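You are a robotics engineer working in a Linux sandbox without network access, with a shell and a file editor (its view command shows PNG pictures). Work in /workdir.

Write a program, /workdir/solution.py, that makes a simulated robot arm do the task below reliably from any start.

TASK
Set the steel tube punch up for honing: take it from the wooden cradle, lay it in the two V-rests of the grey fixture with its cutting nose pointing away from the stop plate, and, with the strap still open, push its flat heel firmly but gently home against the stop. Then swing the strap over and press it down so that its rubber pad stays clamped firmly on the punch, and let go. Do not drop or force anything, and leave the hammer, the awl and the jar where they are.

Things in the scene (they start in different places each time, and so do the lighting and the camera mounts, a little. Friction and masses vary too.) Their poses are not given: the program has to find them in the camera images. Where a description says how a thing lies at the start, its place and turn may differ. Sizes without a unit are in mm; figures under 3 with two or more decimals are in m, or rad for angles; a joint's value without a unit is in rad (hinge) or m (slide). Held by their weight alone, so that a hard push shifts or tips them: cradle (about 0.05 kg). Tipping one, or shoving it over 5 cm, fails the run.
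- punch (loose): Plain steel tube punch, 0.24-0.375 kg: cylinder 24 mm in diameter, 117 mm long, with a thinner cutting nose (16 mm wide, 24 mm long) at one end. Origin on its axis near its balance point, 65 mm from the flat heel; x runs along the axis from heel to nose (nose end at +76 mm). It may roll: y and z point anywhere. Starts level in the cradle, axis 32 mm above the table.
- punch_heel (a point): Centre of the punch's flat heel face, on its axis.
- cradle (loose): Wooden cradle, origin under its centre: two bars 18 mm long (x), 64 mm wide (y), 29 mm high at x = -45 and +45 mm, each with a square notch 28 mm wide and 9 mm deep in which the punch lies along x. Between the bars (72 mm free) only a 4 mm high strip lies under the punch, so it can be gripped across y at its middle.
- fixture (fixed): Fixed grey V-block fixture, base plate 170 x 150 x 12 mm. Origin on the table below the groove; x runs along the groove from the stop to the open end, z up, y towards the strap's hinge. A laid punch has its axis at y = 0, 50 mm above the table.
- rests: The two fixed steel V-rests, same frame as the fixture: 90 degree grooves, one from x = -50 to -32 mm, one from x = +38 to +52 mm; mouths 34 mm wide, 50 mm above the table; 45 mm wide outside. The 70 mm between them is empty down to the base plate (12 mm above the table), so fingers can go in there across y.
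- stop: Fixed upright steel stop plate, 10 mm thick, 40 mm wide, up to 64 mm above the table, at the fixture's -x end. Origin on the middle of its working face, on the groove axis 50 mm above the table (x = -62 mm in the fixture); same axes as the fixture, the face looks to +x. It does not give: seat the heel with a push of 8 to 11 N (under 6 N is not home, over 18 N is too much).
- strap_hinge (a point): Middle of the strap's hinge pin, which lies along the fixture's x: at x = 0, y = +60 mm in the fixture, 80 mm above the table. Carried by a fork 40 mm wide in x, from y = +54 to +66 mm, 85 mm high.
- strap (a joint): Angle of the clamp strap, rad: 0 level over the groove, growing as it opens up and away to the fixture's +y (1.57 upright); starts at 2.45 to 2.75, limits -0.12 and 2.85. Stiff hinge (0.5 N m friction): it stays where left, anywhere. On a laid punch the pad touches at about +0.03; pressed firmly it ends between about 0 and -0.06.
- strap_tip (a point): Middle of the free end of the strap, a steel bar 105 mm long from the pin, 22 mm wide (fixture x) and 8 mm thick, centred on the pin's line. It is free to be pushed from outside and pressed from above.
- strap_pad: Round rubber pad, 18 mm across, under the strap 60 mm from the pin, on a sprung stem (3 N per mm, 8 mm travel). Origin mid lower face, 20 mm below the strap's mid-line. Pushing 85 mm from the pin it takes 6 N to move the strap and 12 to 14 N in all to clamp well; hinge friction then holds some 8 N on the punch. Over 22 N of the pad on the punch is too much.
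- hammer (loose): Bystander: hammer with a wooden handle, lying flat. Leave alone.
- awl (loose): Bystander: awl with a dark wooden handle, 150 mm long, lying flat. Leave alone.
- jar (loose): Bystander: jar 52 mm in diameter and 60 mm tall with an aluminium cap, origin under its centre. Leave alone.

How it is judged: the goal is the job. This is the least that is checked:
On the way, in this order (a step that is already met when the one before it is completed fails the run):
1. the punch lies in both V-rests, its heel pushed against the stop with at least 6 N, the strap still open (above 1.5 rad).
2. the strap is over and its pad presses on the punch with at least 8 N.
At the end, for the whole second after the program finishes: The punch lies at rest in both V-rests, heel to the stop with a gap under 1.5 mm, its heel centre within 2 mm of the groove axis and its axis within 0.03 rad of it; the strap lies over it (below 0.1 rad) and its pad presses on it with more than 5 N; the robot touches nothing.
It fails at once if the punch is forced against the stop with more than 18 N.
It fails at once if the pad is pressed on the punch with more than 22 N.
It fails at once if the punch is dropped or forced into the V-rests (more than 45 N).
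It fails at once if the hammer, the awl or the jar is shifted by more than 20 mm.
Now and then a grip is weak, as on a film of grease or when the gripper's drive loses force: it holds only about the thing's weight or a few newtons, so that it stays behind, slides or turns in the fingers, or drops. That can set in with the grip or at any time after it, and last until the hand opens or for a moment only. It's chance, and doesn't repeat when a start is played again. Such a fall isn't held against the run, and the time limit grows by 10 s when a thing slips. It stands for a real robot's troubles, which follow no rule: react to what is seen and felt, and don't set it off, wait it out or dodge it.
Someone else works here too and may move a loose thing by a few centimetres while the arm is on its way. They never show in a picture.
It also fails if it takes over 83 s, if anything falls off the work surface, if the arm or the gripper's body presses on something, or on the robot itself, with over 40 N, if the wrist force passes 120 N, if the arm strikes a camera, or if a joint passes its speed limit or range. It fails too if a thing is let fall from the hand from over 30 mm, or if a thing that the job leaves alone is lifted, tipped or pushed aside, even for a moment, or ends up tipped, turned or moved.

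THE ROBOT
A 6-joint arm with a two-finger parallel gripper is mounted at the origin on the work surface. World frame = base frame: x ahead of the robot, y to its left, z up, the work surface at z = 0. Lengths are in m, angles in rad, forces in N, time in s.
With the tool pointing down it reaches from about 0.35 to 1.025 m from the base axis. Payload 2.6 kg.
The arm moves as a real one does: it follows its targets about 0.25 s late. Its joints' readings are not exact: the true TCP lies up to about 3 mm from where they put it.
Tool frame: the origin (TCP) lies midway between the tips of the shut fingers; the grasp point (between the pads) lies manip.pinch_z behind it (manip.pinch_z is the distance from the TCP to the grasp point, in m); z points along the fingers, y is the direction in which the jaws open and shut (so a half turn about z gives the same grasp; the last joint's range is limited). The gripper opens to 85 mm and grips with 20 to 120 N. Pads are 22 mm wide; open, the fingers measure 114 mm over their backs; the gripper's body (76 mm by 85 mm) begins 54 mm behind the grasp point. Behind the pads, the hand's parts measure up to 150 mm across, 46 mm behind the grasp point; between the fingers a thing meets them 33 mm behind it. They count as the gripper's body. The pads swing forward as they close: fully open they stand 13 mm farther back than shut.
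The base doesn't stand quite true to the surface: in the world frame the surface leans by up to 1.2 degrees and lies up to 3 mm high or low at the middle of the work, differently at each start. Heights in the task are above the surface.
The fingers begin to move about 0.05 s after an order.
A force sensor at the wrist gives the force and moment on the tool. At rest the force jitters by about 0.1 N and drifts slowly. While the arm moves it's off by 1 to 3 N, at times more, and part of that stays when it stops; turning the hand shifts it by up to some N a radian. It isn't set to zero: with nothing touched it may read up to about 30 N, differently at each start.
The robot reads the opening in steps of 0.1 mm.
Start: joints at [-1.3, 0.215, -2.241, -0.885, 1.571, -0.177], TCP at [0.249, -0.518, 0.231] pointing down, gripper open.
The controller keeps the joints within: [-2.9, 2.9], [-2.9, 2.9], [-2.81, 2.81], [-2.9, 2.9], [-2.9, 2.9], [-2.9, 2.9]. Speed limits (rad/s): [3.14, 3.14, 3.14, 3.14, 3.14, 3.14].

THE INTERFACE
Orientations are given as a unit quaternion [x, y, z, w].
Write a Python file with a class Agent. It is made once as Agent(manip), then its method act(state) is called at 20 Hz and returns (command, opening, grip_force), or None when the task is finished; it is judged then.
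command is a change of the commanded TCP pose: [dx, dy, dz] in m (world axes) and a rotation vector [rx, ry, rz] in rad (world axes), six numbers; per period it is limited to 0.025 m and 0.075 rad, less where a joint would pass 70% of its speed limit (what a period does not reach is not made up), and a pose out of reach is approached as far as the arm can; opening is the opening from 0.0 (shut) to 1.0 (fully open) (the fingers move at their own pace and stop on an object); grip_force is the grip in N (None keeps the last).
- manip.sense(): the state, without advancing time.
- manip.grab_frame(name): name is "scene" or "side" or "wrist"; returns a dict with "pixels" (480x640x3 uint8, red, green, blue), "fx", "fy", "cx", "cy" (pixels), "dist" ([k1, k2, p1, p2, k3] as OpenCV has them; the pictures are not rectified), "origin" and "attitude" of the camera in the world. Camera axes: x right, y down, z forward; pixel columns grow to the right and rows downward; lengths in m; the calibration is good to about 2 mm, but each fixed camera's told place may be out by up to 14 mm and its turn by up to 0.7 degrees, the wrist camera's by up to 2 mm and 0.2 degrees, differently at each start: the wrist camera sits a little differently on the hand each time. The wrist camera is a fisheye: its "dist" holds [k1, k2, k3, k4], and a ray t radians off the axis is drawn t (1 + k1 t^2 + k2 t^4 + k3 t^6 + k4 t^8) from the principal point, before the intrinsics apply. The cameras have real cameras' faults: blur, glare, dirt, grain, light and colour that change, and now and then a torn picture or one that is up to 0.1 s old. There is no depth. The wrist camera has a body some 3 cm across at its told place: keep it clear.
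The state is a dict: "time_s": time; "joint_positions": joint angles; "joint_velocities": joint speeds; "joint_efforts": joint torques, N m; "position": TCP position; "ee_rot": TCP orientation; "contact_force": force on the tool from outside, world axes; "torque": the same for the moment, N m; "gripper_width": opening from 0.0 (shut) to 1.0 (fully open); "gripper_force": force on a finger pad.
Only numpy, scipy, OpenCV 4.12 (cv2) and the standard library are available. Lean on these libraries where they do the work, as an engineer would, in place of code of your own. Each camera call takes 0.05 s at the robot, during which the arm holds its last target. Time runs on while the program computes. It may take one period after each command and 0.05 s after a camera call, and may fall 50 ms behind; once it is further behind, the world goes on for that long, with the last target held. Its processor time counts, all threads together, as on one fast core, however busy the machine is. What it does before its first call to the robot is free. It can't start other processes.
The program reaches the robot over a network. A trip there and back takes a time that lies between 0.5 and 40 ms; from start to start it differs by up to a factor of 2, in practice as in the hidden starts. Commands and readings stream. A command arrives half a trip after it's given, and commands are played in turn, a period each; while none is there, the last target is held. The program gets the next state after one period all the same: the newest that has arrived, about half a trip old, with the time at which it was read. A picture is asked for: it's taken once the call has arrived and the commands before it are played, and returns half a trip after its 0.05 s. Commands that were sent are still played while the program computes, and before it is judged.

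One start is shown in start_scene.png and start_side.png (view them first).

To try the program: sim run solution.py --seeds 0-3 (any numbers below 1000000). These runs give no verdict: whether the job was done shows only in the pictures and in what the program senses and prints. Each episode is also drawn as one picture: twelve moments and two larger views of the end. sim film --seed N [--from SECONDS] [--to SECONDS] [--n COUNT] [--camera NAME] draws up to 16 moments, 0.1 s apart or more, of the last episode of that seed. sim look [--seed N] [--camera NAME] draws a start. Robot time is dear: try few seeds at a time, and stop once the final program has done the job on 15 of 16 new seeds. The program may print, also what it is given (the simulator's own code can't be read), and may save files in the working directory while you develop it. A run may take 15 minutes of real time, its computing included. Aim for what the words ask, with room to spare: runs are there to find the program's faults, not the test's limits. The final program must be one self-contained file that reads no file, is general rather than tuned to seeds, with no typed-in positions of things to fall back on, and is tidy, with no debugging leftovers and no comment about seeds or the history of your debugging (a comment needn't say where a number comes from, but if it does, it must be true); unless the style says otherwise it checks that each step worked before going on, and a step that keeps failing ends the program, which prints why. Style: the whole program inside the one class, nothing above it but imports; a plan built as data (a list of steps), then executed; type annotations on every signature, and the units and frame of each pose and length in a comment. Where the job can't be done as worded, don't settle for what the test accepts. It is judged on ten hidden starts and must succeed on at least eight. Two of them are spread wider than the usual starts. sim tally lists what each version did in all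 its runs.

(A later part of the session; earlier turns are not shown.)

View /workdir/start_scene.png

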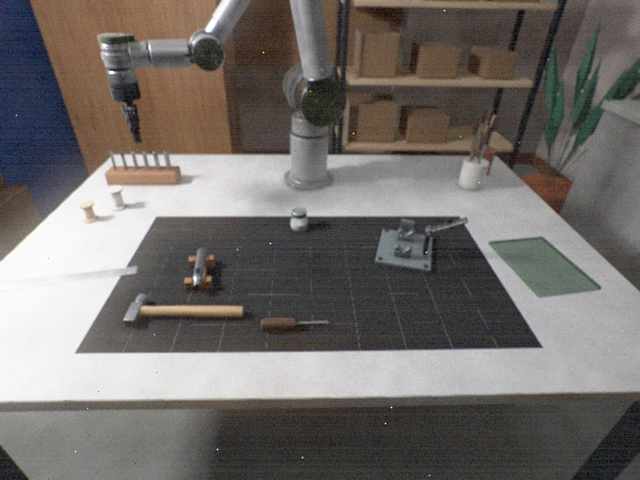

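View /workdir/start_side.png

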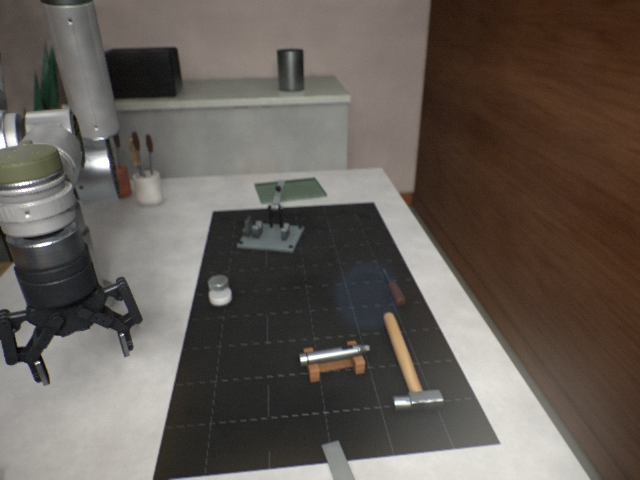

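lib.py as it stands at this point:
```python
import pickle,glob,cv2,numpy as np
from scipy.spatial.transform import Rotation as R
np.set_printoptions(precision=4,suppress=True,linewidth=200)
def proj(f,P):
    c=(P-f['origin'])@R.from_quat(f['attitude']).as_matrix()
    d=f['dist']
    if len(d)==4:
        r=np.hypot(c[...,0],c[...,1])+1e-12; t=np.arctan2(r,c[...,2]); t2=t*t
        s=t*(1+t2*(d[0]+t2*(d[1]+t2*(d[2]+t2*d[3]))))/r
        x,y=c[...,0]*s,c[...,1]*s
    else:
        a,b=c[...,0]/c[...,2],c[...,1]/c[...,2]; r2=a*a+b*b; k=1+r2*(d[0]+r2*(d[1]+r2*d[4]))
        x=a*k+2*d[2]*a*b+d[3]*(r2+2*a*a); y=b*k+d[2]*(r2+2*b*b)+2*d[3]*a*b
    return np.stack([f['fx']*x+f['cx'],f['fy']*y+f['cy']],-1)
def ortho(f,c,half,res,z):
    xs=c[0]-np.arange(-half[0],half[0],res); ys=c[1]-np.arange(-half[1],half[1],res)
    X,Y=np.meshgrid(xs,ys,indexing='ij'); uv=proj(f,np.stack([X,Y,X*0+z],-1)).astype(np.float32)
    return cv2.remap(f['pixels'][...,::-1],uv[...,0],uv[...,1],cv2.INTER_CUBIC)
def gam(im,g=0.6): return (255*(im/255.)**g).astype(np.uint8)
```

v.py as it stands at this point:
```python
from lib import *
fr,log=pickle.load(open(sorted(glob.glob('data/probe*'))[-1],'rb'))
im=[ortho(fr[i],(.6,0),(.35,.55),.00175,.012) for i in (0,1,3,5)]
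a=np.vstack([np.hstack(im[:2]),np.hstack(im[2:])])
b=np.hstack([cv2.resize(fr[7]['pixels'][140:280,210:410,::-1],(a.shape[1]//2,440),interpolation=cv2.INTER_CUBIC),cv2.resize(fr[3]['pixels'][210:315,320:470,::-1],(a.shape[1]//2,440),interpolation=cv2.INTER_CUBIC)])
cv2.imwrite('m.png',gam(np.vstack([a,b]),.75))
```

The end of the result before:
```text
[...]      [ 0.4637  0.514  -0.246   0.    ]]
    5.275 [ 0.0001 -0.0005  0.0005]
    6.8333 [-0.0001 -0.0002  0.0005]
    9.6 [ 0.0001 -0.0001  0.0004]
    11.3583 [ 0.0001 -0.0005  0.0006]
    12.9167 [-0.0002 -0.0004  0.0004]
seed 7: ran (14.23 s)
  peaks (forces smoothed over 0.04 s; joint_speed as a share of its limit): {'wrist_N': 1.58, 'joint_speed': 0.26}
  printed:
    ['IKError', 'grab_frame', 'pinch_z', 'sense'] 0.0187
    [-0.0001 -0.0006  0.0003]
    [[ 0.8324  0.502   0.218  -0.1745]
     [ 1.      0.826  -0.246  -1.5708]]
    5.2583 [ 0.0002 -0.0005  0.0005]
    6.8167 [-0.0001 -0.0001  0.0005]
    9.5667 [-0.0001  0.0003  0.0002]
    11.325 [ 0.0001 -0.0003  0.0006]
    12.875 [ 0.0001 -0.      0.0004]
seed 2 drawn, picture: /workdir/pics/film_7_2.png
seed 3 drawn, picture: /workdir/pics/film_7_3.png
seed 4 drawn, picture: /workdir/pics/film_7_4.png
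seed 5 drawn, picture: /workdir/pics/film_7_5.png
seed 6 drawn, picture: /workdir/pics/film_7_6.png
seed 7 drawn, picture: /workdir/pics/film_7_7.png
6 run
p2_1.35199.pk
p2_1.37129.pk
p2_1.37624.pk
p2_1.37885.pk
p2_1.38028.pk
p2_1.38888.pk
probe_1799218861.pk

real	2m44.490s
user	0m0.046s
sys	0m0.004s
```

```bash
cd /workdir; cat > v.py <<'E'
from lib import *
D=[pickle.load(open(p,'rb'))[0] for p in sorted(glob.glob('data/p2_*'))]
cv2.imwrite('m.png',np.vstack([np.hstack([gam(ortho(fr[2],(.6,0),(.33,.55),.00175,.02),.75) for fr in D[i:i+2]]) for i in (0,2,4)]))
cv2.imwrite('m2.png',np.vstack([np.hstack([cv2.resize(fr[k]['pixels'][110:330,200:440,::-1],None,fx=1.6,fy=1.6,interpolation=cv2.INTER_CUBIC) for fr in D[i:i+3]]) for i in (0,3) for k in (3,4)]))
cv2.imwrite('m3.png',np.vstack([np.hstack([cv2.resize(fr[k]['pixels'][150:370,230:470,::-1],None,fx=2,fy=2,interpolation=cv2.INTER_CUBIC) for k in (5,6,7)]) for fr in (D[i] for i in range(6)) if fr[5]['origin'][1]<-.15 and fr[5]['origin'][0]<.6]))
E
python3 v.py
```

View /workdir/m.png

View /workdir/m2.png

View /workdir/m3.png

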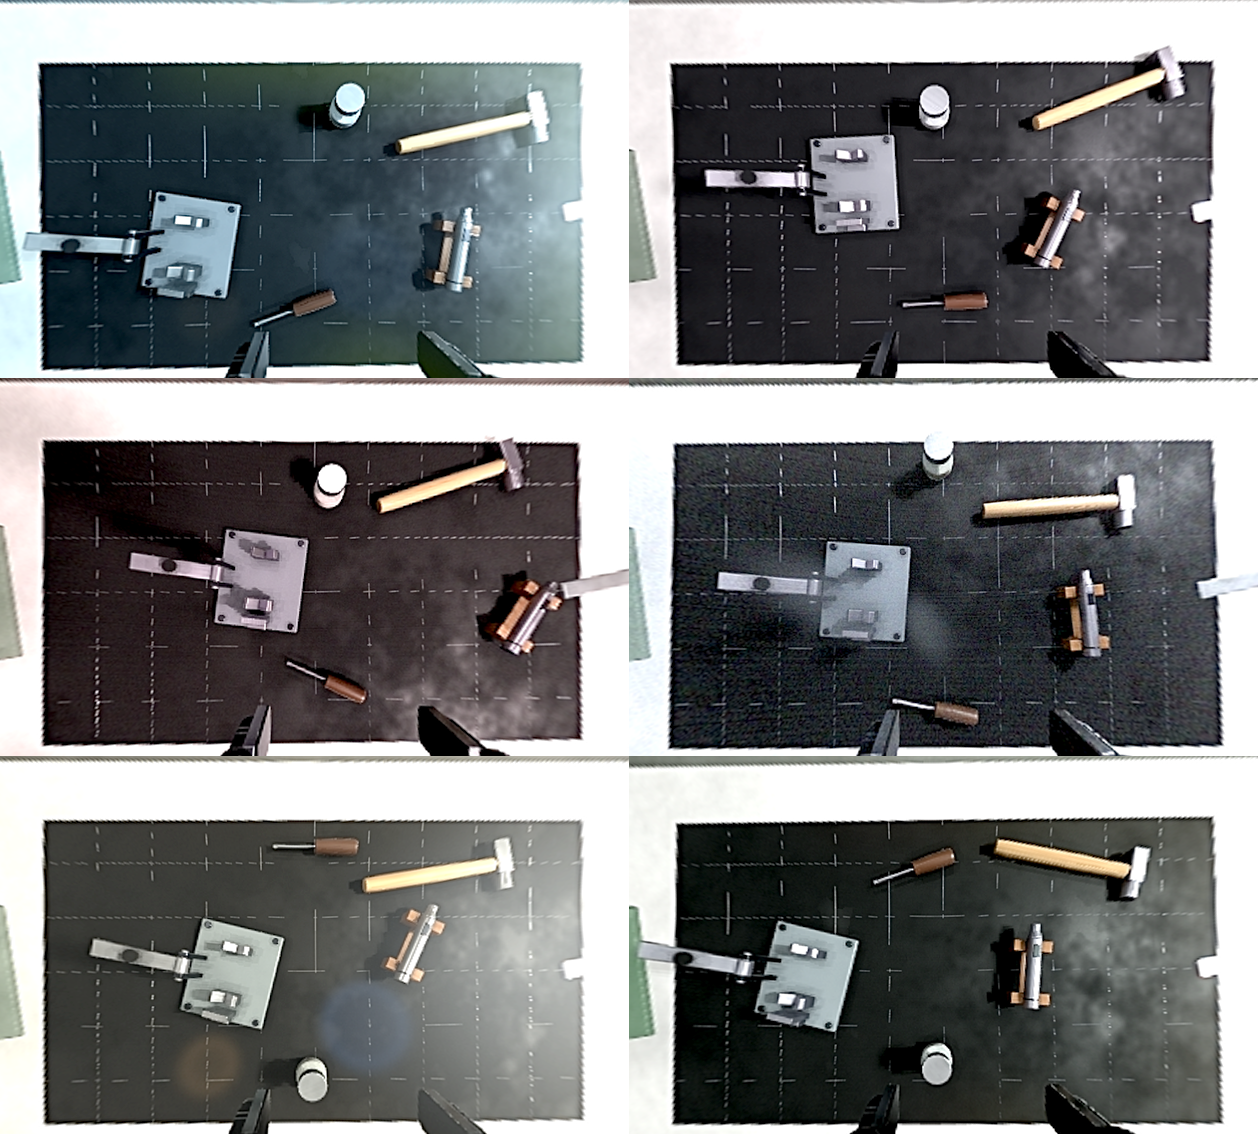

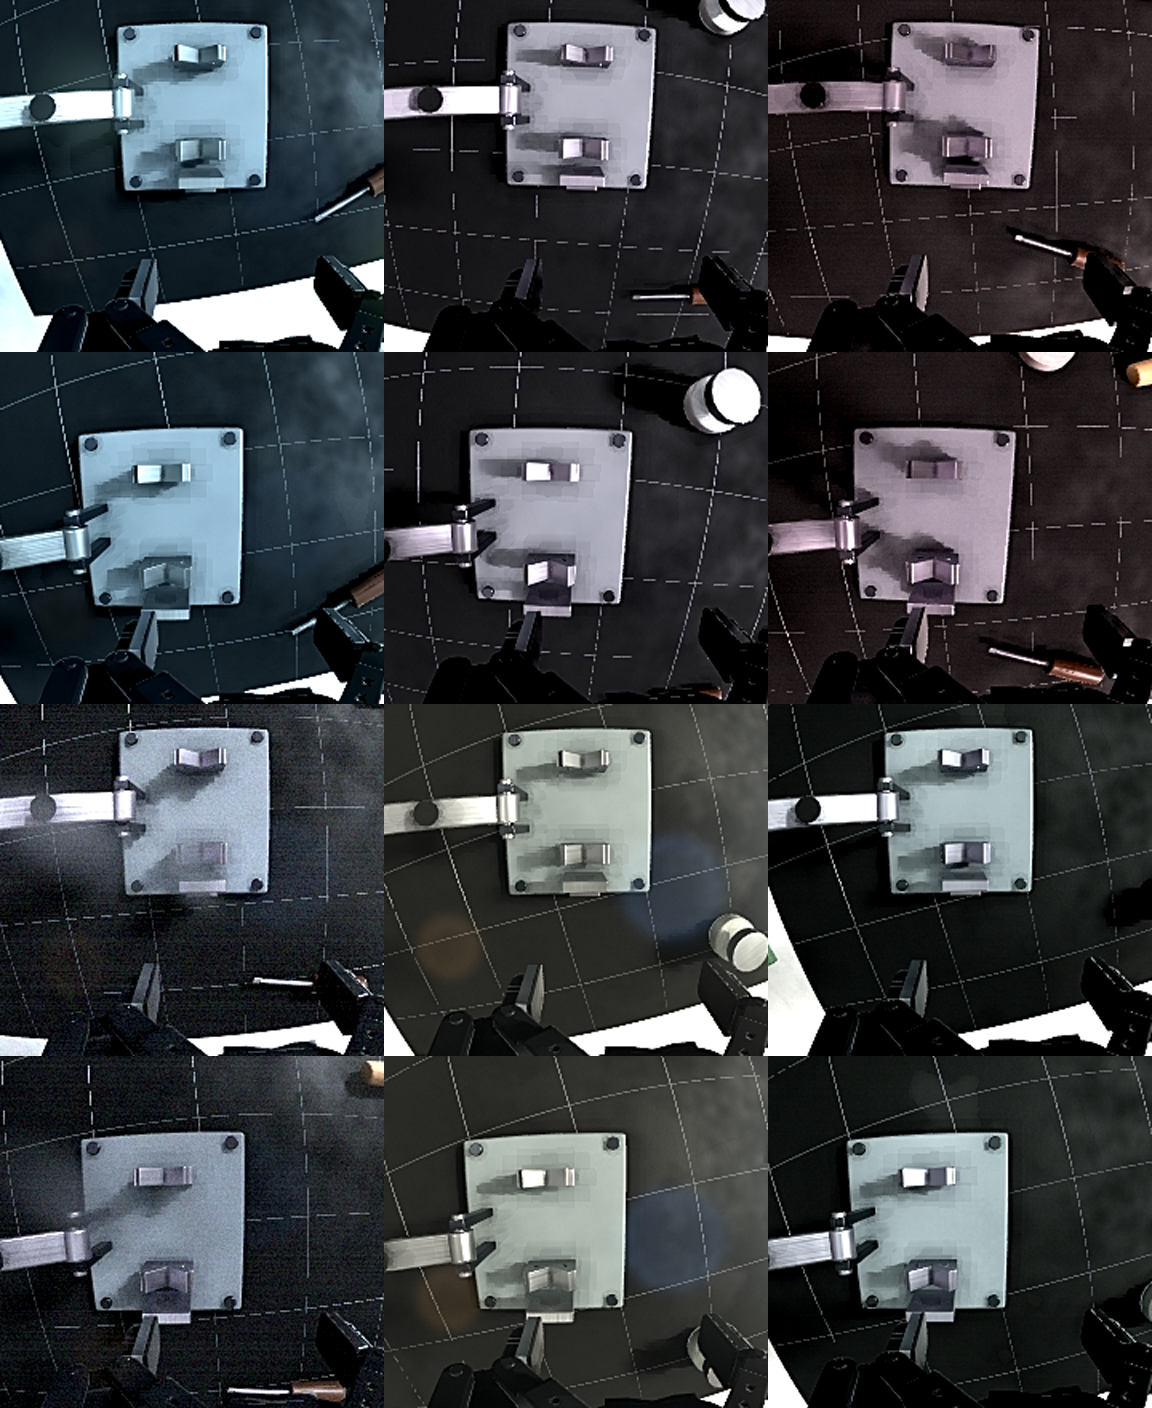

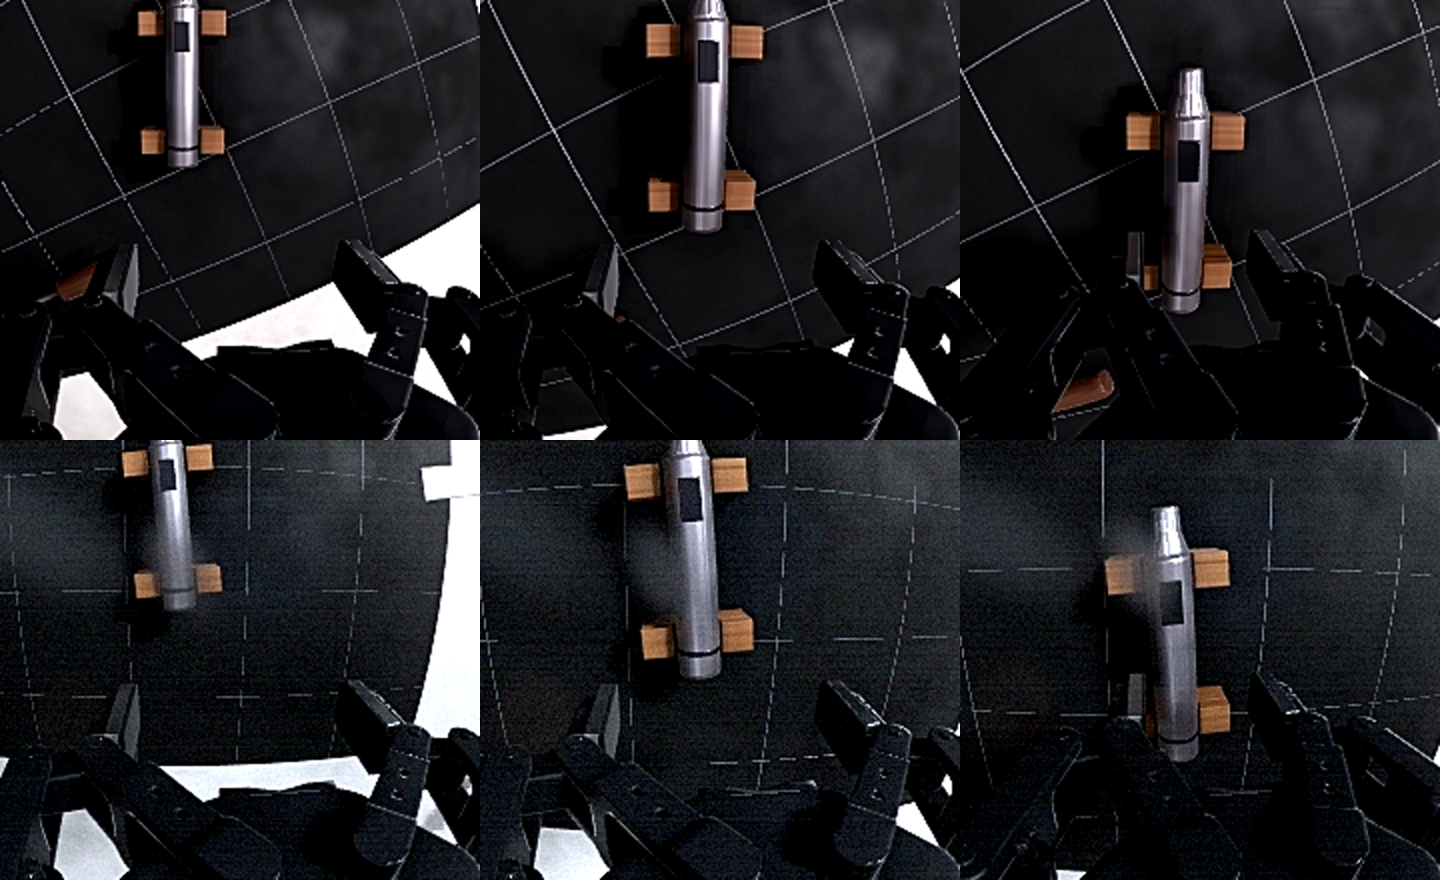

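```bash
cd /workdir; cat > v.py <<'E'
from lib import *
D=[pickle.load(open(p,'rb'))[0] for p in sorted(glob.glob('data/p2_*'))]
def lo(f,o,z,half,res):
    xs=-np.arange(-half[0],half[0],res); ys=-np.arange(-half[1],half[1],res)
    X,Y=np.meshgrid(xs,ys,indexing='ij'); P=np.stack([X,Y,X*0+z],-1)@R.from_euler('z',o[2]).as_matrix().T+[o[0],o[1],0]
    uv=proj(f,P).astype(np.float32); return cv2.remap(f['pixels'][...,::-1],uv[...,0],uv[...,1],cv2.INTER_CUBIC)
fr=D[1]; o=(.61,.158,.0873); b=(.526,-.19,-.4363)
r1=np.hstack([lo(fr[3],o,.012,(.1,.1),.0004),lo(fr[3],o,.05,(.1,.1),.0004),lo(fr[4],o,.05,(.1,.1),.0004)])
r2=np.hstack([lo(fr[k],b,.032,(.1,.05),.0002) for k in (5,6,7)])
cv2.imwrite('m.png',gam(np.vstack([r1,r2]),.7))
E
python3 v.py
```

View /workdir/m.png

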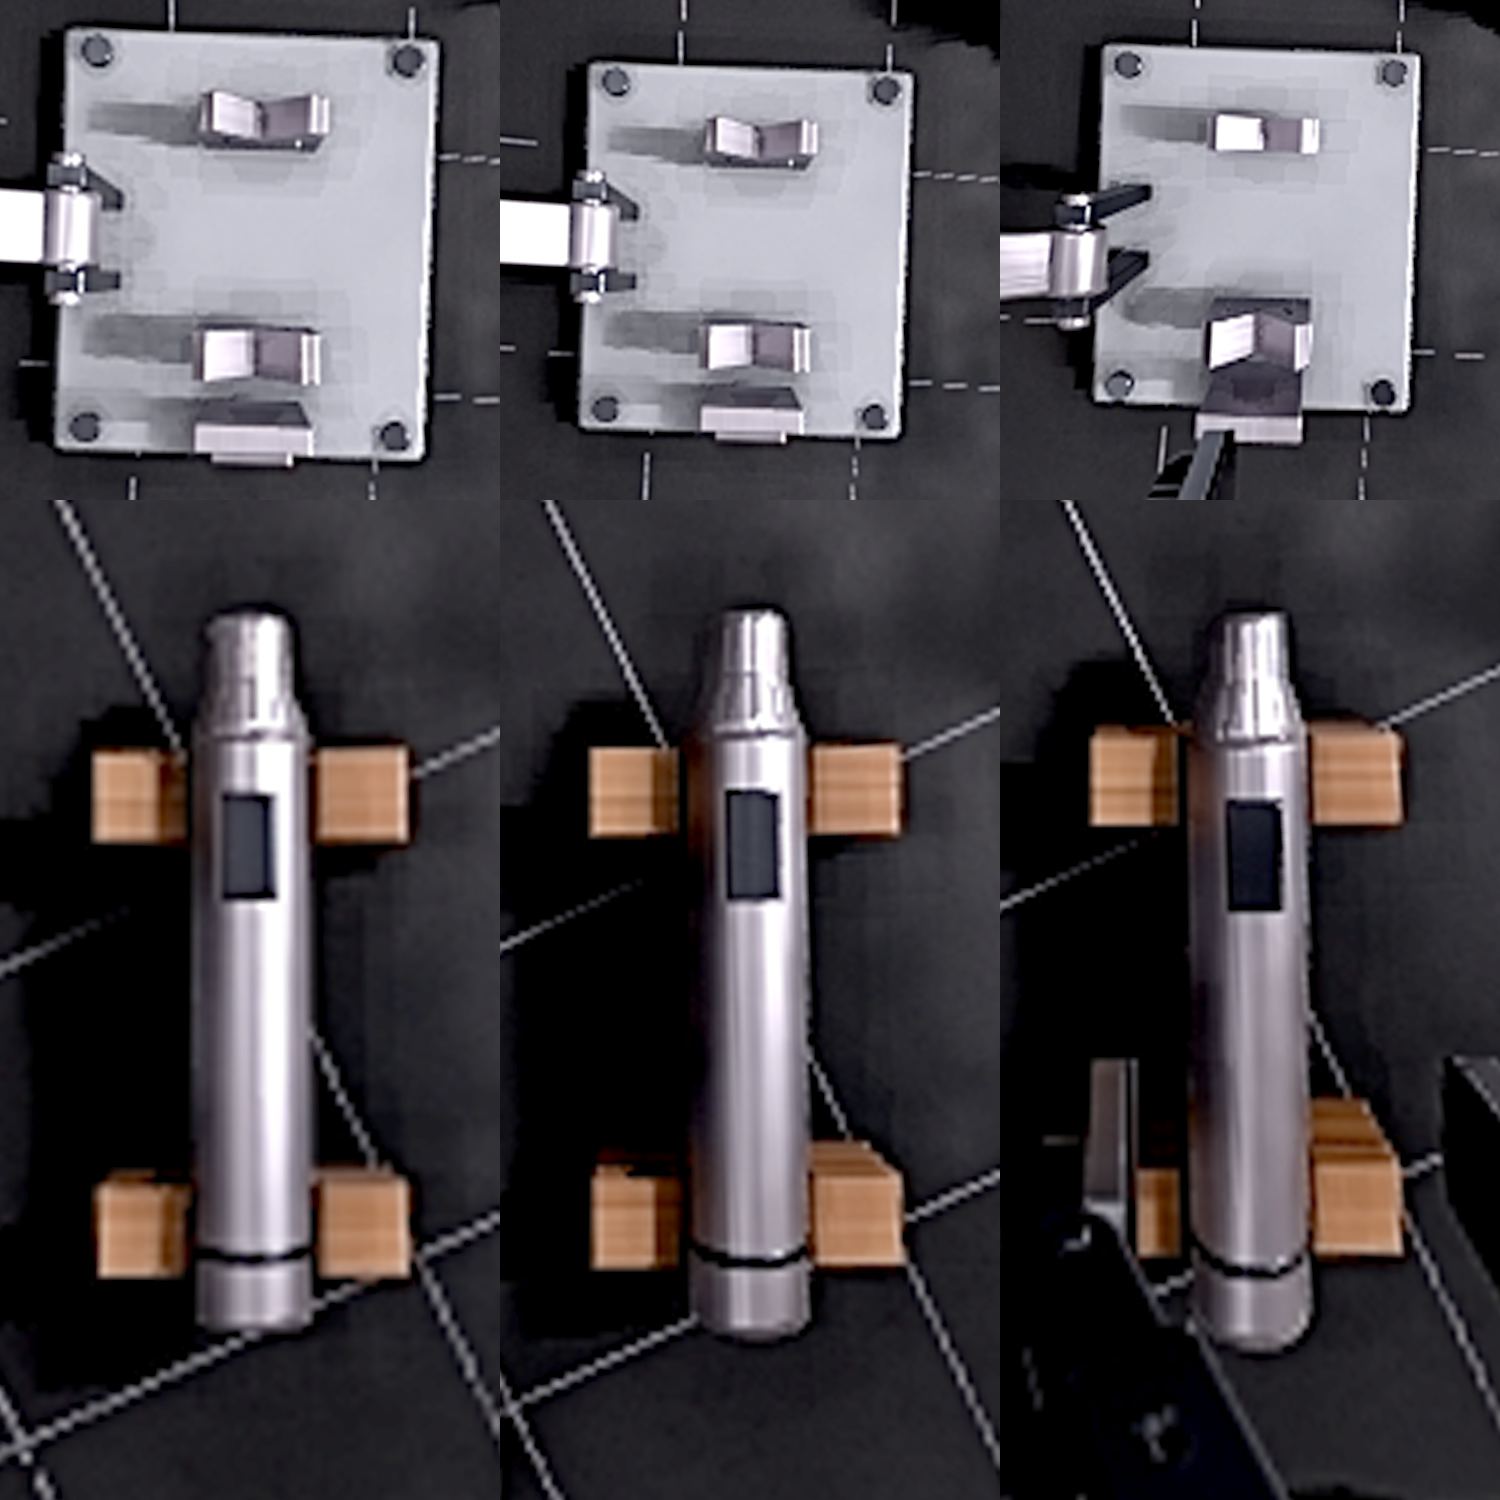

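```bash
cd /workdir; cat > vis.py <<'E'
from typing import Any, Callable, Generator

import cv2
import numpy as np
from scipy.optimize import differential_evolution
from scipy.spatial.transform import Rotation


class Agent:
    # ------------------------------------------------------------------ poses

    @staticmethod
    def pose(x: float = 0.0, y: float = 0.0, z: float = 0.0,
             yaw: float = 0.0, pitch: float = 0.0, roll: float = 0.0) -> np.ndarray:
        """A 4x4 pose from a place (m) and z-y-x angles (rad), in the frame of whatever it is chained to."""
        return Agent.poses(np.array([[x, y, z, yaw, pitch, roll]]))[0]

    @staticmethod
    def poses(rows: np.ndarray) -> np.ndarray:
        """N 4x4 poses from N rows of x, y, z (m), yaw, pitch, roll (rad)."""
        out = np.tile(np.eye(4), (len(rows), 1, 1))
        out[:, :3, :3] = Rotation.from_euler("ZYX", rows[:, 3:]).as_matrix()
        out[:, :3, 3] = rows[:, :3]
        return out

    @staticmethod
    def numbers(pose: np.ndarray) -> np.ndarray:
        """x, y, z (m), yaw, pitch, roll (rad) of a pose, in that pose's own parent frame."""
        return np.r_[pose[:3, 3], Rotation.from_matrix(pose[:3, :3]).as_euler("ZYX")]

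    @staticmethod
    def within(frame: np.ndarray, pose: np.ndarray) -> np.ndarray:
        """x, y, z (m), yaw, pitch, roll (rad) of a world pose as seen from another world pose."""
        return Agent.numbers(np.linalg.inv(frame) @ pose)

    # ------------------------------------------------------------------ vision

    @staticmethod
    def make_view(frames: list[dict]) -> dict:
        """Merge wrist pictures taken at one place; the median drops grain and a torn picture."""
        view = dict(frames[-1])
        view["colour"] = np.median([f["pixels"] for f in frames], axis=0).astype(np.float32)
        grey = view["colour"] @ np.float32([0.1, 0.4, 0.5])  # mostly blue: steel is bright, wood dark
        view["tone"] = cv2.GaussianBlur(np.log(grey + 25.0), (0, 0), 0.7)
        view["eye"] = np.eye(4)  # camera pose, world frame, m
        view["eye"][:3, :3] = Rotation.from_quat(view["attitude"]).as_matrix()
        view["eye"][:3, 3] = view["origin"]
        return view

    @staticmethod
    def sample(view: dict, layer: str, points: np.ndarray) -> np.ndarray:
        """Values of one layer of a fisheye view at an A x B x 3 array of points (world frame, m)."""
        rays = ((points - view["eye"][:3, 3]) @ view["eye"][:3, :3]).astype(np.float32)
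        off_axis = np.hypot(rays[..., 0], rays[..., 1]) + 1e-9
        angle = np.arctan2(off_axis, rays[..., 2])
        scale = angle * np.polyval(np.float32([*view["dist"][::-1], 1.0]), angle * angle) / off_axis
        columns = np.float32(view["cx"] + view["fx"] * scale * rays[..., 0])
        rows = np.float32(view["cy"] + view["fy"] * scale * rays[..., 1])
        return cv2.remap(view[layer], columns, rows, cv2.INTER_LINEAR, borderMode=cv2.BORDER_REPLICATE)

    def match_map(self, view: dict, shape: str, centre: np.ndarray, reach: tuple[float, float],
                  height: float) -> tuple[np.ndarray, np.ndarray, np.ndarray]:
        """Correlate a flat shape with a top view of the level plane at `height` (world z, m).

        Covers `centre` (world x, y, m) +- `reach` (m). Returns per cell the best correlation,
        its yaw (world frame, rad, up to a half turn) and the cell's place (world frame, m).
        """
        cell, size, boxes = self.SHAPES[shape]
        half = round(size / cell)
        xs, ys = (c + cell * np.arange(-round(r / cell) - half, round(r / cell) + half + 1)
                  for c, r in zip(centre, reach))
        grid = np.stack(np.meshgrid(xs, ys, [height], indexing="ij"), axis=-1)[:, :, 0]
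        if shape == "cradle":
            colour = self.sample(view, "colour", grid)
            top = (colour[..., 0] - colour[..., 2]) / (colour.sum(axis=2) + 90.0) * 4.0
        else:
            top = self.sample(view, "tone", grid)
        u, v = np.meshgrid(*[cell * np.arange(-half, half + 1)] * 2, indexing="ij")
        yaws = np.radians(np.arange(-90, 90, 6))
        maps = []
        for yaw in yaws:
            x, y = np.cos(yaw) * u + np.sin(yaw) * v, np.cos(yaw) * v - np.sin(yaw) * u
            outside = np.min([np.maximum(abs(x - cx) - hx, abs(y - cy) - hy) for cx, cy, hx, hy in boxes], axis=0)
            mask = np.float32(outside < 0.014)
            mask /= mask.sum()
            template = np.clip(0.5 - outside / cell, 0.0, 1.0)
            template -= (template * mask).sum()
            template = np.float32(template * mask / np.sqrt((template ** 2 * mask).sum()))
            product, mean, square = (cv2.matchTemplate(a, b, cv2.TM_CCORR)
                                     for a, b in ((top, template), (top, mask), (top * top, mask)))
            maps.append(product / np.sqrt(np.maximum(square - mean ** 2, 0.0) + 0.03))
        return np.max(maps, axis=0), yaws[np.argmax(maps, axis=0)], grid[half:-half, half:-half]

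    def peaks(self, score: np.ndarray, yaw: np.ndarray, place: np.ndarray, count: int) -> list[np.ndarray]:
        """World poses (m) of the best separate maxima of a match map."""
        score, found = score.copy(), []
        for _ in range(count):
            best = np.unravel_index(score.argmax(), score.shape)
            if self.dbg: print('   peak',score[best],place[best],yaw[best])
            found.append(self.pose(*place[best], yaw[best]))
            score[np.linalg.norm(place - place[best], axis=2) < 0.04] = -1.0
        return found

    @staticmethod
    def rim(x: tuple[float, float], y: tuple[float, float], z: float, step: float) -> np.ndarray:
        """Edge model of a level rectangle: rows of a point (m) and its outward direction, in the thing's frame."""
        rows = []
        for side, out in ((0, -1.0), (1, 1.0)):
            rows += [[x[side], at, z, out, 0, 0] for at in np.arange(y[0] + step / 2, y[1], step)]
            rows += [[at, y[side], z, 0, out, 0] for at in np.arange(x[0] + step / 2, x[1], step)]
        return np.array(rows)

    def fixture_edges(self, eye: np.ndarray) -> np.ndarray:
        """Edge model (fixture frame, m) of the plate, the rests and the stop; the same for any eye."""
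        return np.vstack([self.rim((-0.085, 0.085), (-0.070, 0.080), 0.012, 0.007),
                          self.rim((-0.050, -0.032), (-0.0225, 0.0225), 0.050, 0.006),
                          self.rim((0.038, 0.052), (-0.0225, 0.0225), 0.050, 0.006),
                          self.rim((-0.072, -0.062), (-0.020, 0.020), 0.064, 0.006)])

    def punch_edges(self, eye: np.ndarray) -> np.ndarray:
        """Edge model (punch frame, m) of the punch's outline as seen from `eye` (punch frame, m)."""
        along = np.array([1.0, 0.0, 0.0])
        distance = np.hypot(eye[1], eye[2])
        towards = np.array([0.0, eye[1], eye[2]]) / distance
        across = np.cross(along, towards)
        rows = []
        for x in np.r_[np.linspace(-0.062, 0.050, 24), np.linspace(0.055, 0.074, 7)]:
            radius = np.interp(x, *self.PUNCH_PROFILE)
            for side in (-1.0, 1.0):
                out = side * across + towards * radius / distance
                rows.append(np.r_[x * along + radius * out, out])
        for end, sign in ((0, -1.0), (-1, 1.0)):
            x, radius = self.PUNCH_PROFILE[0][end], self.PUNCH_PROFILE[1][end]
            half = towards * np.sign((x - eye[0]) * sign)  # the half of the end's circle that is on the outline
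            for turn in np.linspace(-0.9, 0.9, 9):
                rows.append(np.r_[x * along + radius * (np.cos(turn) * half + np.sin(turn) * across), sign * along])
        return np.array(rows)

    def strap_edges(self, eye: np.ndarray) -> np.ndarray:
        """Edge model of the strap (m) in its own frame: the fixture's axes at the pin, turned with the strap."""
        face = 0.004 * np.sign(eye[2])
        return np.vstack([self.rim((-0.011, 0.011), (-0.105, -0.015), face, 0.006)]
                         + [[[x, -0.105, face, 0, -1, 0] for x in np.linspace(-0.009, 0.009, 12)]])

    def fit(self, views: list[dict], edges: Callable[[np.ndarray], np.ndarray], guess: np.ndarray,
            slack: tuple[float, ...], rounds: int = 40) -> tuple[np.ndarray, float]:
        """Move an edge model about `guess` (world pose, m) until it lies on the edges in the views.

        `slack` bounds the search: x, y, z (m), yaw, pitch, roll (rad) in the thing's frame.
        Returns the world pose (m) and the mean edge strength along the model, 0 to 1.
        """
        probes = []  # per view, points just inside and just outside each edge (thing's frame, m)
        for view in views:
            eye = self.within(guess, view["eye"])[:3]
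            model = edges(eye)
            step = model[:, 3:] * np.linalg.norm(model[:, :3] - eye, axis=1, keepdims=True) / view["fx"]
            probes.append(np.vstack([model[:, :3] - step, model[:, :3] + step]))

        def weakness(offsets: np.ndarray) -> np.ndarray:
            trials = guess @ self.poses(offsets.T)
            total = np.zeros(len(trials))
            for seen, points in zip(views, probes):
                world = points @ trials[:, :3, :3].transpose(0, 2, 1) + trials[:, None, :3, 3]
                inside, outside = np.split(self.sample(seen, "tone", world), 2, axis=1)
                contrast = np.maximum(inside - outside, 0.5 * (outside - inside))
                total += (contrast / (contrast + 0.3)).mean(axis=1)
            return -total / len(views)

        best = differential_evolution(weakness, [(-s, s) for s in slack], maxiter=rounds, popsize=14, tol=1e-4,
                                      recombination=0.9, x0=np.zeros(6), seed=0, polish=False,
                                      vectorized=True, updating="deferred")
        return guess @ self.pose(*best.x), -float(best.fun)

    dbg=False
    PUNCH_PROFILE = ((-0.065, -0.063, 0.052, 0.063, 0.076), (0.011, 0.012, 0.012, 0.0087, 0.0072))
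    SHAPES = {
        "plate": (0.004, 0.130, [(0.0, 0.0, 0.085, 0.075)]),
        "cradle": (0.003, 0.081, [(x, y, 0.009, 0.009) for x in (-0.045, 0.045) for y in (-0.023, 0.023)]),
        "punch": (0.003, 0.087, [(0.0, 0.0, 0.068, 0.010)]),
    }
E
cat > tv.py <<'E'
from lib import *
import time,sys
from vis import Agent
cv2.setNumThreads(1)
A=Agent(); A.dbg=True
def draw(v,items,scale=3,half=90):
    im=gam(v['colour'][...,::-1].astype(np.uint8),.7); im=cv2.resize(im,None,fx=scale,fy=scale,interpolation=cv2.INTER_CUBIC)
    for ed,T in items:
        m=ed(A.within(T,v['eye'])[:3]); uv=(proj(v,m[:,:3]@T[:3,:3].T+T[:3,3])+.5)*scale-.5
        for u in uv: cv2.circle(im,tuple(np.round(u*8).astype(int)),8,(0,255,0),-1,cv2.LINE_AA,3)
    c=uv.mean(0).astype(int); return cv2.getRectSubPix(im,(half*2*scale,half*2*scale),(float(c[0]),float(c[1])))
if __name__=='__main__':
  D=[pickle.load(open(p,'rb'))[0] for p in sorted(glob.glob('data/p2_*'))]
  out=[];out2=[]
  for fr in D:
    V=[A.make_view([f]) for f in fr[2:]]
    t=time.time(); pk=A.peaks(*A.match_map(V[0],'plate',(.6,0),(.3,.5),.012),2); print('t',time.time()-t)
    res=[A.fit(V[:1],A.fixture_edges,pk[0]@A.pose(yaw=k*np.pi/2)@A.pose(0,-.005,-.012),(.008,.008,.008,.08,0,0),20) for k in range(4)]
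    print([round(r[1],3) for r in res],time.time()-t)
    F=max(res,key=lambda r:r[1])[0]; print(A.numbers(F))
    for vs in (V[1:2],V[2:3],V[1:3],V[:3]):
        t=time.time(); G,s=A.fit(vs,A.fixture_edges,F,(.005,.005,.008,.03,.025,.025),60); print(A.numbers(G@A.pose(z=.05)),s,time.time()-t)
    out.append(draw(V[2],[(A.fixture_edges,G)],3,75))
    t=time.time(); pk=A.peaks(*A.match_map(V[0],'cradle',(.6,0),(.3,.5),.029),3); print('t',time.time()-t)
    res=[A.fit(V[:1],A.punch_edges,pk[0]@A.pose(z=.003,yaw=k*np.pi),(.015,.008,.005,.1,0,0),25) for k in range(2)]
    print([(A.numbers(r[0]),round(r[1],3)) for r in res],time.time()-t)
    P=max(res,key=lambda r:r[1])[0]
    A.peaks(*A.match_map(V[0],'punch',(.6,0),(.3,.5),.032),4)
    out2.append(draw(V[0],[(A.punch_edges,P)],5,45))
    if np.linalg.norm(V[3]['eye'][:2,3]-P[:2,3])<.05:
        for vs in (V[3:4],V[4:5],V[5:6],V[3:6]):
            G,s=A.fit(vs,A.punch_edges,P,(.006,.005,.008,.06,.0,0)); print('P',A.numbers(G),s)
        out2[-1]=draw(V[5],[(A.punch_edges,G)],3,75)
  o=out+out2
  cv2.imwrite('m.png',np.vstack([np.hstack(o[i:i+3]) for i in (0,3,6,9)]))
E
OMP_NUM_THREADS=1 python3 tv.py
```

View /workdir/m.png

```text
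   peak 0.7961622 [0.5   0.22  0.012] -0.10471975511965978
   peak 0.51125497 [0.9   0.356 0.012] -1.5707963267948966
t 0.4256162643432617
[0.671, 0.34, 0.537, 0.415] 0.6601622104644775
[ 0.5002  0.2127  0.0027 -0.1598  0.      0.    ]
[ 0.5017  0.2156  0.0511 -0.1604 -0.0176  0.0241] 0.6359896659851074 0.2351546287536621
[ 0.5024  0.2165  0.0513 -0.1596 -0.0004  0.0056] 0.6224188804626465 0.22813630104064941
[ 0.5021  0.2158  0.0514 -0.1623 -0.0061  0.0192] 0.6239652633666992 0.3205740451812744
[ 0.5015  0.2155  0.0515 -0.1585 -0.0068  0.0183] 0.6190247138341268 0.2998032569885254
   peak 0.46871516 [ 0.489 -0.243  0.029] -0.10471975511965978
   peak 0.31029162 [ 0.363 -0.012  0.029] 0.3141592653589793
   peak 0.30505627 [ 0.483 -0.288  0.029] -0.10471975511965978
t 0.32520532608032227
[(array([ 0.491 , -0.2459,  0.0276, -0.1716,  0.    ,  0.    ]), 0.522), (array([ 0.5021, -0.2465,  0.0297,  3.0299,  0.    ,  0.    ]), 0.54)] 0.4428091049194336
   peak 0.7911134 [ 0.687 -0.213  0.032] -1.361356816555577
   peak 0.74906313 [ 0.702 -0.282  0.032] -1.361356816555577
   peak 0.6646127 [0.504 0.366 0.032] 1.4660765716752369
   peak 0.65960944 [ 0.495 -0.252  0.032] -0.20943951023931956
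   peak 0.8137569 [0.612 0.156 0.012] 0.10471975511965978
   peak 0.5029486 [0.9   0.348 0.012] -1.5707963267948966
t 0.14923954010009766
[0.695, 0.341, 0.629, 0.358] 0.44826412200927734
[ 0.61    0.1541 -0.0042  0.0641  0.      0.    ]
[ 0.611   0.1548  0.0469  0.0524 -0.0217  0.009 ] 0.6667261123657227 0.2502150535583496
[ 0.6118  0.1551  0.0462  0.0592 -0.0112  0.0013] 0.6527876257896423 0.24045348167419434
[ 0.6116  0.1552  0.0463  0.0577 -0.0141  0.0035] 0.6580421328544617 0.36611104011535645
[ 0.6107  0.1549  0.0451  0.0579 -0.0231  0.0061] 0.6599821448326111 0.4778778553009033
   peak 0.500416 [ 0.525 -0.192  0.029] -0.4188790204786391
   peak 0.34723064 [ 0.507 -0.234  0.029] -0.4188790204786391
   peak 0.31409416 [ 0.444 -0.153  0.029] -0.4188790204786391
t 0.17541980743408203
[(array([ 0.527 , -0.1924,  0.0272, -0.4501,  0.    ,  0.    ]), 0.644), (array([ 0.5373, -0.1972,  0.027 ,  2.7405,  0.    ,  0.    ]), 0.604)] 0.29255008697509766
   peak 0.77316487 [ 0.735 -0.222  0.032] -1.1519173063162575
   peak 0.733137 [ 0.765 -0.297  0.032] -1.1519173063162575
   peak 0.7022523 [ 0.531 -0.198  0.032] -0.4188790204786391
   peak 0.65694535 [0.615 0.333 0.032] -1.5707963267948966
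P [ 0.5265 -0.1908  0.0261 -0.43    0.      0.    ] 0.6931620836257935
P [ 0.5266 -0.1906  0.0267 -0.434   0.      0.    ] 0.5497232675552368
P [ 0.5257 -0.1902  0.027  -0.4352  0.      0.    ] 0.6006841659545898
P [ 0.5265 -0.1906  0.0266 -0.4352  0.      0.    ] 0.6115940809249878
   peak 0.79365385 [0.576 0.096 0.012] -0.10471975511965978
   peak 0.45068815 [0.896 0.376 0.012] -1.5707963267948966
t 0.29374027252197266
[0.682, 0.372, 0.61, 0.396] 0.5692832469940186
[ 0.5754  0.0903 -0.0037 -0.1233  0.      0.    ]
[ 0.5765  0.0917  0.0472 -0.1276  0.0065 -0.001 ] 0.6453168392181396 0.2751166820526123
[ 0.577   0.0907  0.0462 -0.1263  0.019   0.0161] 0.6500219106674194 0.27931880950927734
[ 0.5772  0.091   0.0466 -0.1246  0.0177  0.0098] 0.6459622085094452 0.4469015598297119
[ 0.5767  0.0908  0.046  -0.1278  0.013   0.009 ] 0.6514399846394857 0.44611644744873047
   peak 0.3073741 [ 0.513 -0.375  0.029] -0.5235987755982988
   peak 0.29998943 [ 0.543 -0.309  0.029] -0.6283185307179586
   peak 0.28666642 [ 0.351 -0.033  0.029] -0.4188790204786391
t 0.260913610458374
[(array([ 0.5069, -0.3795,  0.0271, -0.5674,  0.    ,  0.    ]), 0.596), (array([ 0.5152, -0.3843,  0.0271,  2.5422,  0.    ,  0.    ]), 0.598)] 0.41530442237854004
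   peak 0.8228328 [ 0.723 -0.177  0.032] -1.2566370614359172
   peak 0.7855072 [ 0.747 -0.249  0.032] -1.2566370614359172
   peak 0.70818245 [ 0.759 -0.288  0.032] -1.2566370614359172
   peak 0.6449452 [0.597 0.246 0.032] 1.4660765716752369
   peak 0.8010113 [0.556 0.14  0.012] -0.10471975511965978
   peak 0.4526118 [0.896 0.38  0.012] -1.5707963267948966
t 0.15770506858825684
[0.624, 0.338, 0.538, 0.34] 0.4400763511657715
[ 0.557   0.1345 -0.0007 -0.0751  0.      0.    ]
[ 0.559   0.1345  0.0517 -0.0696  0.0149  0.0088] 0.5739576816558838 0.29581570625305176
[ 0.5593  0.135   0.0523 -0.0728  0.0236 -0.0061] 0.6078148484230042 0.3008747100830078
[ 0.5591  0.1351  0.052  -0.0723  0.0199 -0.0037] 0.5886841416358948 0.36763739585876465
[ 0.5586  0.1346  0.0513 -0.0725  0.0183 -0.0009] 0.5909380714098612 0.4707157611846924
   peak 0.5094979 [ 0.513 -0.249  0.029] 0.10471975511965978
   peak 0.42318875 [ 0.516 -0.294  0.029] 0.10471975511965978
   peak 0.3177314 [ 0.447 -0.321  0.029] 0.6283185307179586
t 0.30559682846069336
[(array([ 0.5146, -0.2443,  0.0322,  0.056 ,  0.    ,  0.    ]), 0.618), (array([ 0.5262, -0.2396,  0.0364, -3.0051,  0.    ,  0.    ]), 0.559)] 0.405289888381958
   peak 0.7656537 [ 0.702 -0.138  0.032] -1.4660765716752369
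   peak 0.71013194 [ 0.708 -0.216  0.032] -1.4660765716752369
   peak 0.6952128 [ 0.519 -0.249  0.032] 0.10471975511965978
   peak 0.5841845 [ 0.711 -0.258  0.032] -1.4660765716752369
P [ 0.5139 -0.2393  0.0345  0.0812  0.      0.    ] 0.6439611911773682
P [ 0.5144 -0.2393  0.0343  0.09    0.      0.    ] 0.6138758063316345
P [ 0.515  -0.2393  0.0368  0.0873  0.      0.    ] 0.5692349672317505
P [ 0.5145 -0.2393  0.0351  0.0864  0.      0.    ] 0.6008368730545044
   peak 0.78941965 [0.548 0.144 0.012] -0.20943951023931956
   peak 0.48528755 [0.896 0.376 0.012] -1.5707963267948966
t 0.2935786247253418
[0.677, 0.315, 0.538, 0.333] 0.5513648986816406
[ 0.5482  0.1424 -0.0016 -0.2356  0.      0.    ]
[ 0.549   0.1436  0.0471 -0.2418 -0.0131  0.0185] 0.6010100245475769 0.2495286464691162
[ 0.5497  0.1437  0.0476 -0.2459  0.0088  0.0181] 0.5881139636039734 0.24823689460754395
[ 0.5492  0.1436  0.0473 -0.242  -0.0048  0.0215] 0.5906632840633392 0.39403343200683594
[ 0.5491  0.1435  0.0467 -0.2397 -0.0003  0.0115] 0.6061413884162903 0.4685840606689453
   peak 0.585303 [ 0.597 -0.171  0.029] -0.4188790204786391
   peak 0.37552083 [ 0.681 -0.204  0.029] -0.3141592653589793
   peak 0.33113566 [ 0.579 -0.213  0.029] -0.4188790204786391
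t 0.27796483039855957
[(array([ 0.5973, -0.1736,  0.027 , -0.4264,  0.    ,  0.    ]), 0.507), (array([ 0.607 , -0.1767,  0.027 ,  2.7692,  0.    ,  0.    ]), 0.464)] 0.39784717559814453
   peak 0.737003 [ 0.711 -0.153  0.032] -1.361356816555577
   peak 0.7240705 [ 0.723 -0.231  0.032] -1.361356816555577
   peak 0.6576923 [ 0.6   -0.177  0.032] -0.4188790204786391
   peak 0.64226264 [0.582 0.312 0.032] 1.361356816555577
   peak 0.84971714 [0.544 0.244 0.012] -0.20943951023931956
   peak 0.5106183 [0.896 0.116 0.012] -1.5707963267948966
t 0.12378215789794922
[0.692, 0.366, 0.562, 0.389] 0.3595914840698242
[ 0.5447  0.241  -0.0035 -0.2564  0.      0.    ]
[ 0.5476  0.2426  0.0471 -0.243   0.0139 -0.0124] 0.6558074951171875 0.23238754272460938
[ 0.5472  0.2426  0.0481 -0.2458  0.0206 -0.0135] 0.6418769955635071 0.23676180839538574
[ 0.5472  0.2428  0.048  -0.2432  0.012  -0.0156] 0.6460889577865601 0.3867621421813965
[ 0.5465  0.2422  0.0471 -0.2465  0.0095 -0.0068] 0.6389323274294535 0.5306589603424072
   peak 0.62780905 [ 0.552 -0.153  0.029] 0.0
   peak 0.4029191 [ 0.642 -0.159  0.029] -0.10471975511965978
   peak 0.40051243 [ 0.552 -0.198  0.029] 0.0
t 0.603348970413208
[(array([ 0.5564, -0.1528,  0.0278, -0.0908,  0.    ,  0.    ]), 0.642), (array([ 0.567 , -0.1521,  0.0287,  3.1169,  0.    ,  0.    ]), 0.616)] 0.7561004161834717
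   peak 0.7772116 [ 0.756 -0.156  0.032] 1.361356816555577
   peak 0.7453062 [ 0.738 -0.237  0.032] 1.361356816555577
   peak 0.7407749 [ 0.747 -0.198  0.032] 1.361356816555577
   peak 0.68211836 [ 0.561 -0.156  0.032] -0.10471975511965978
```

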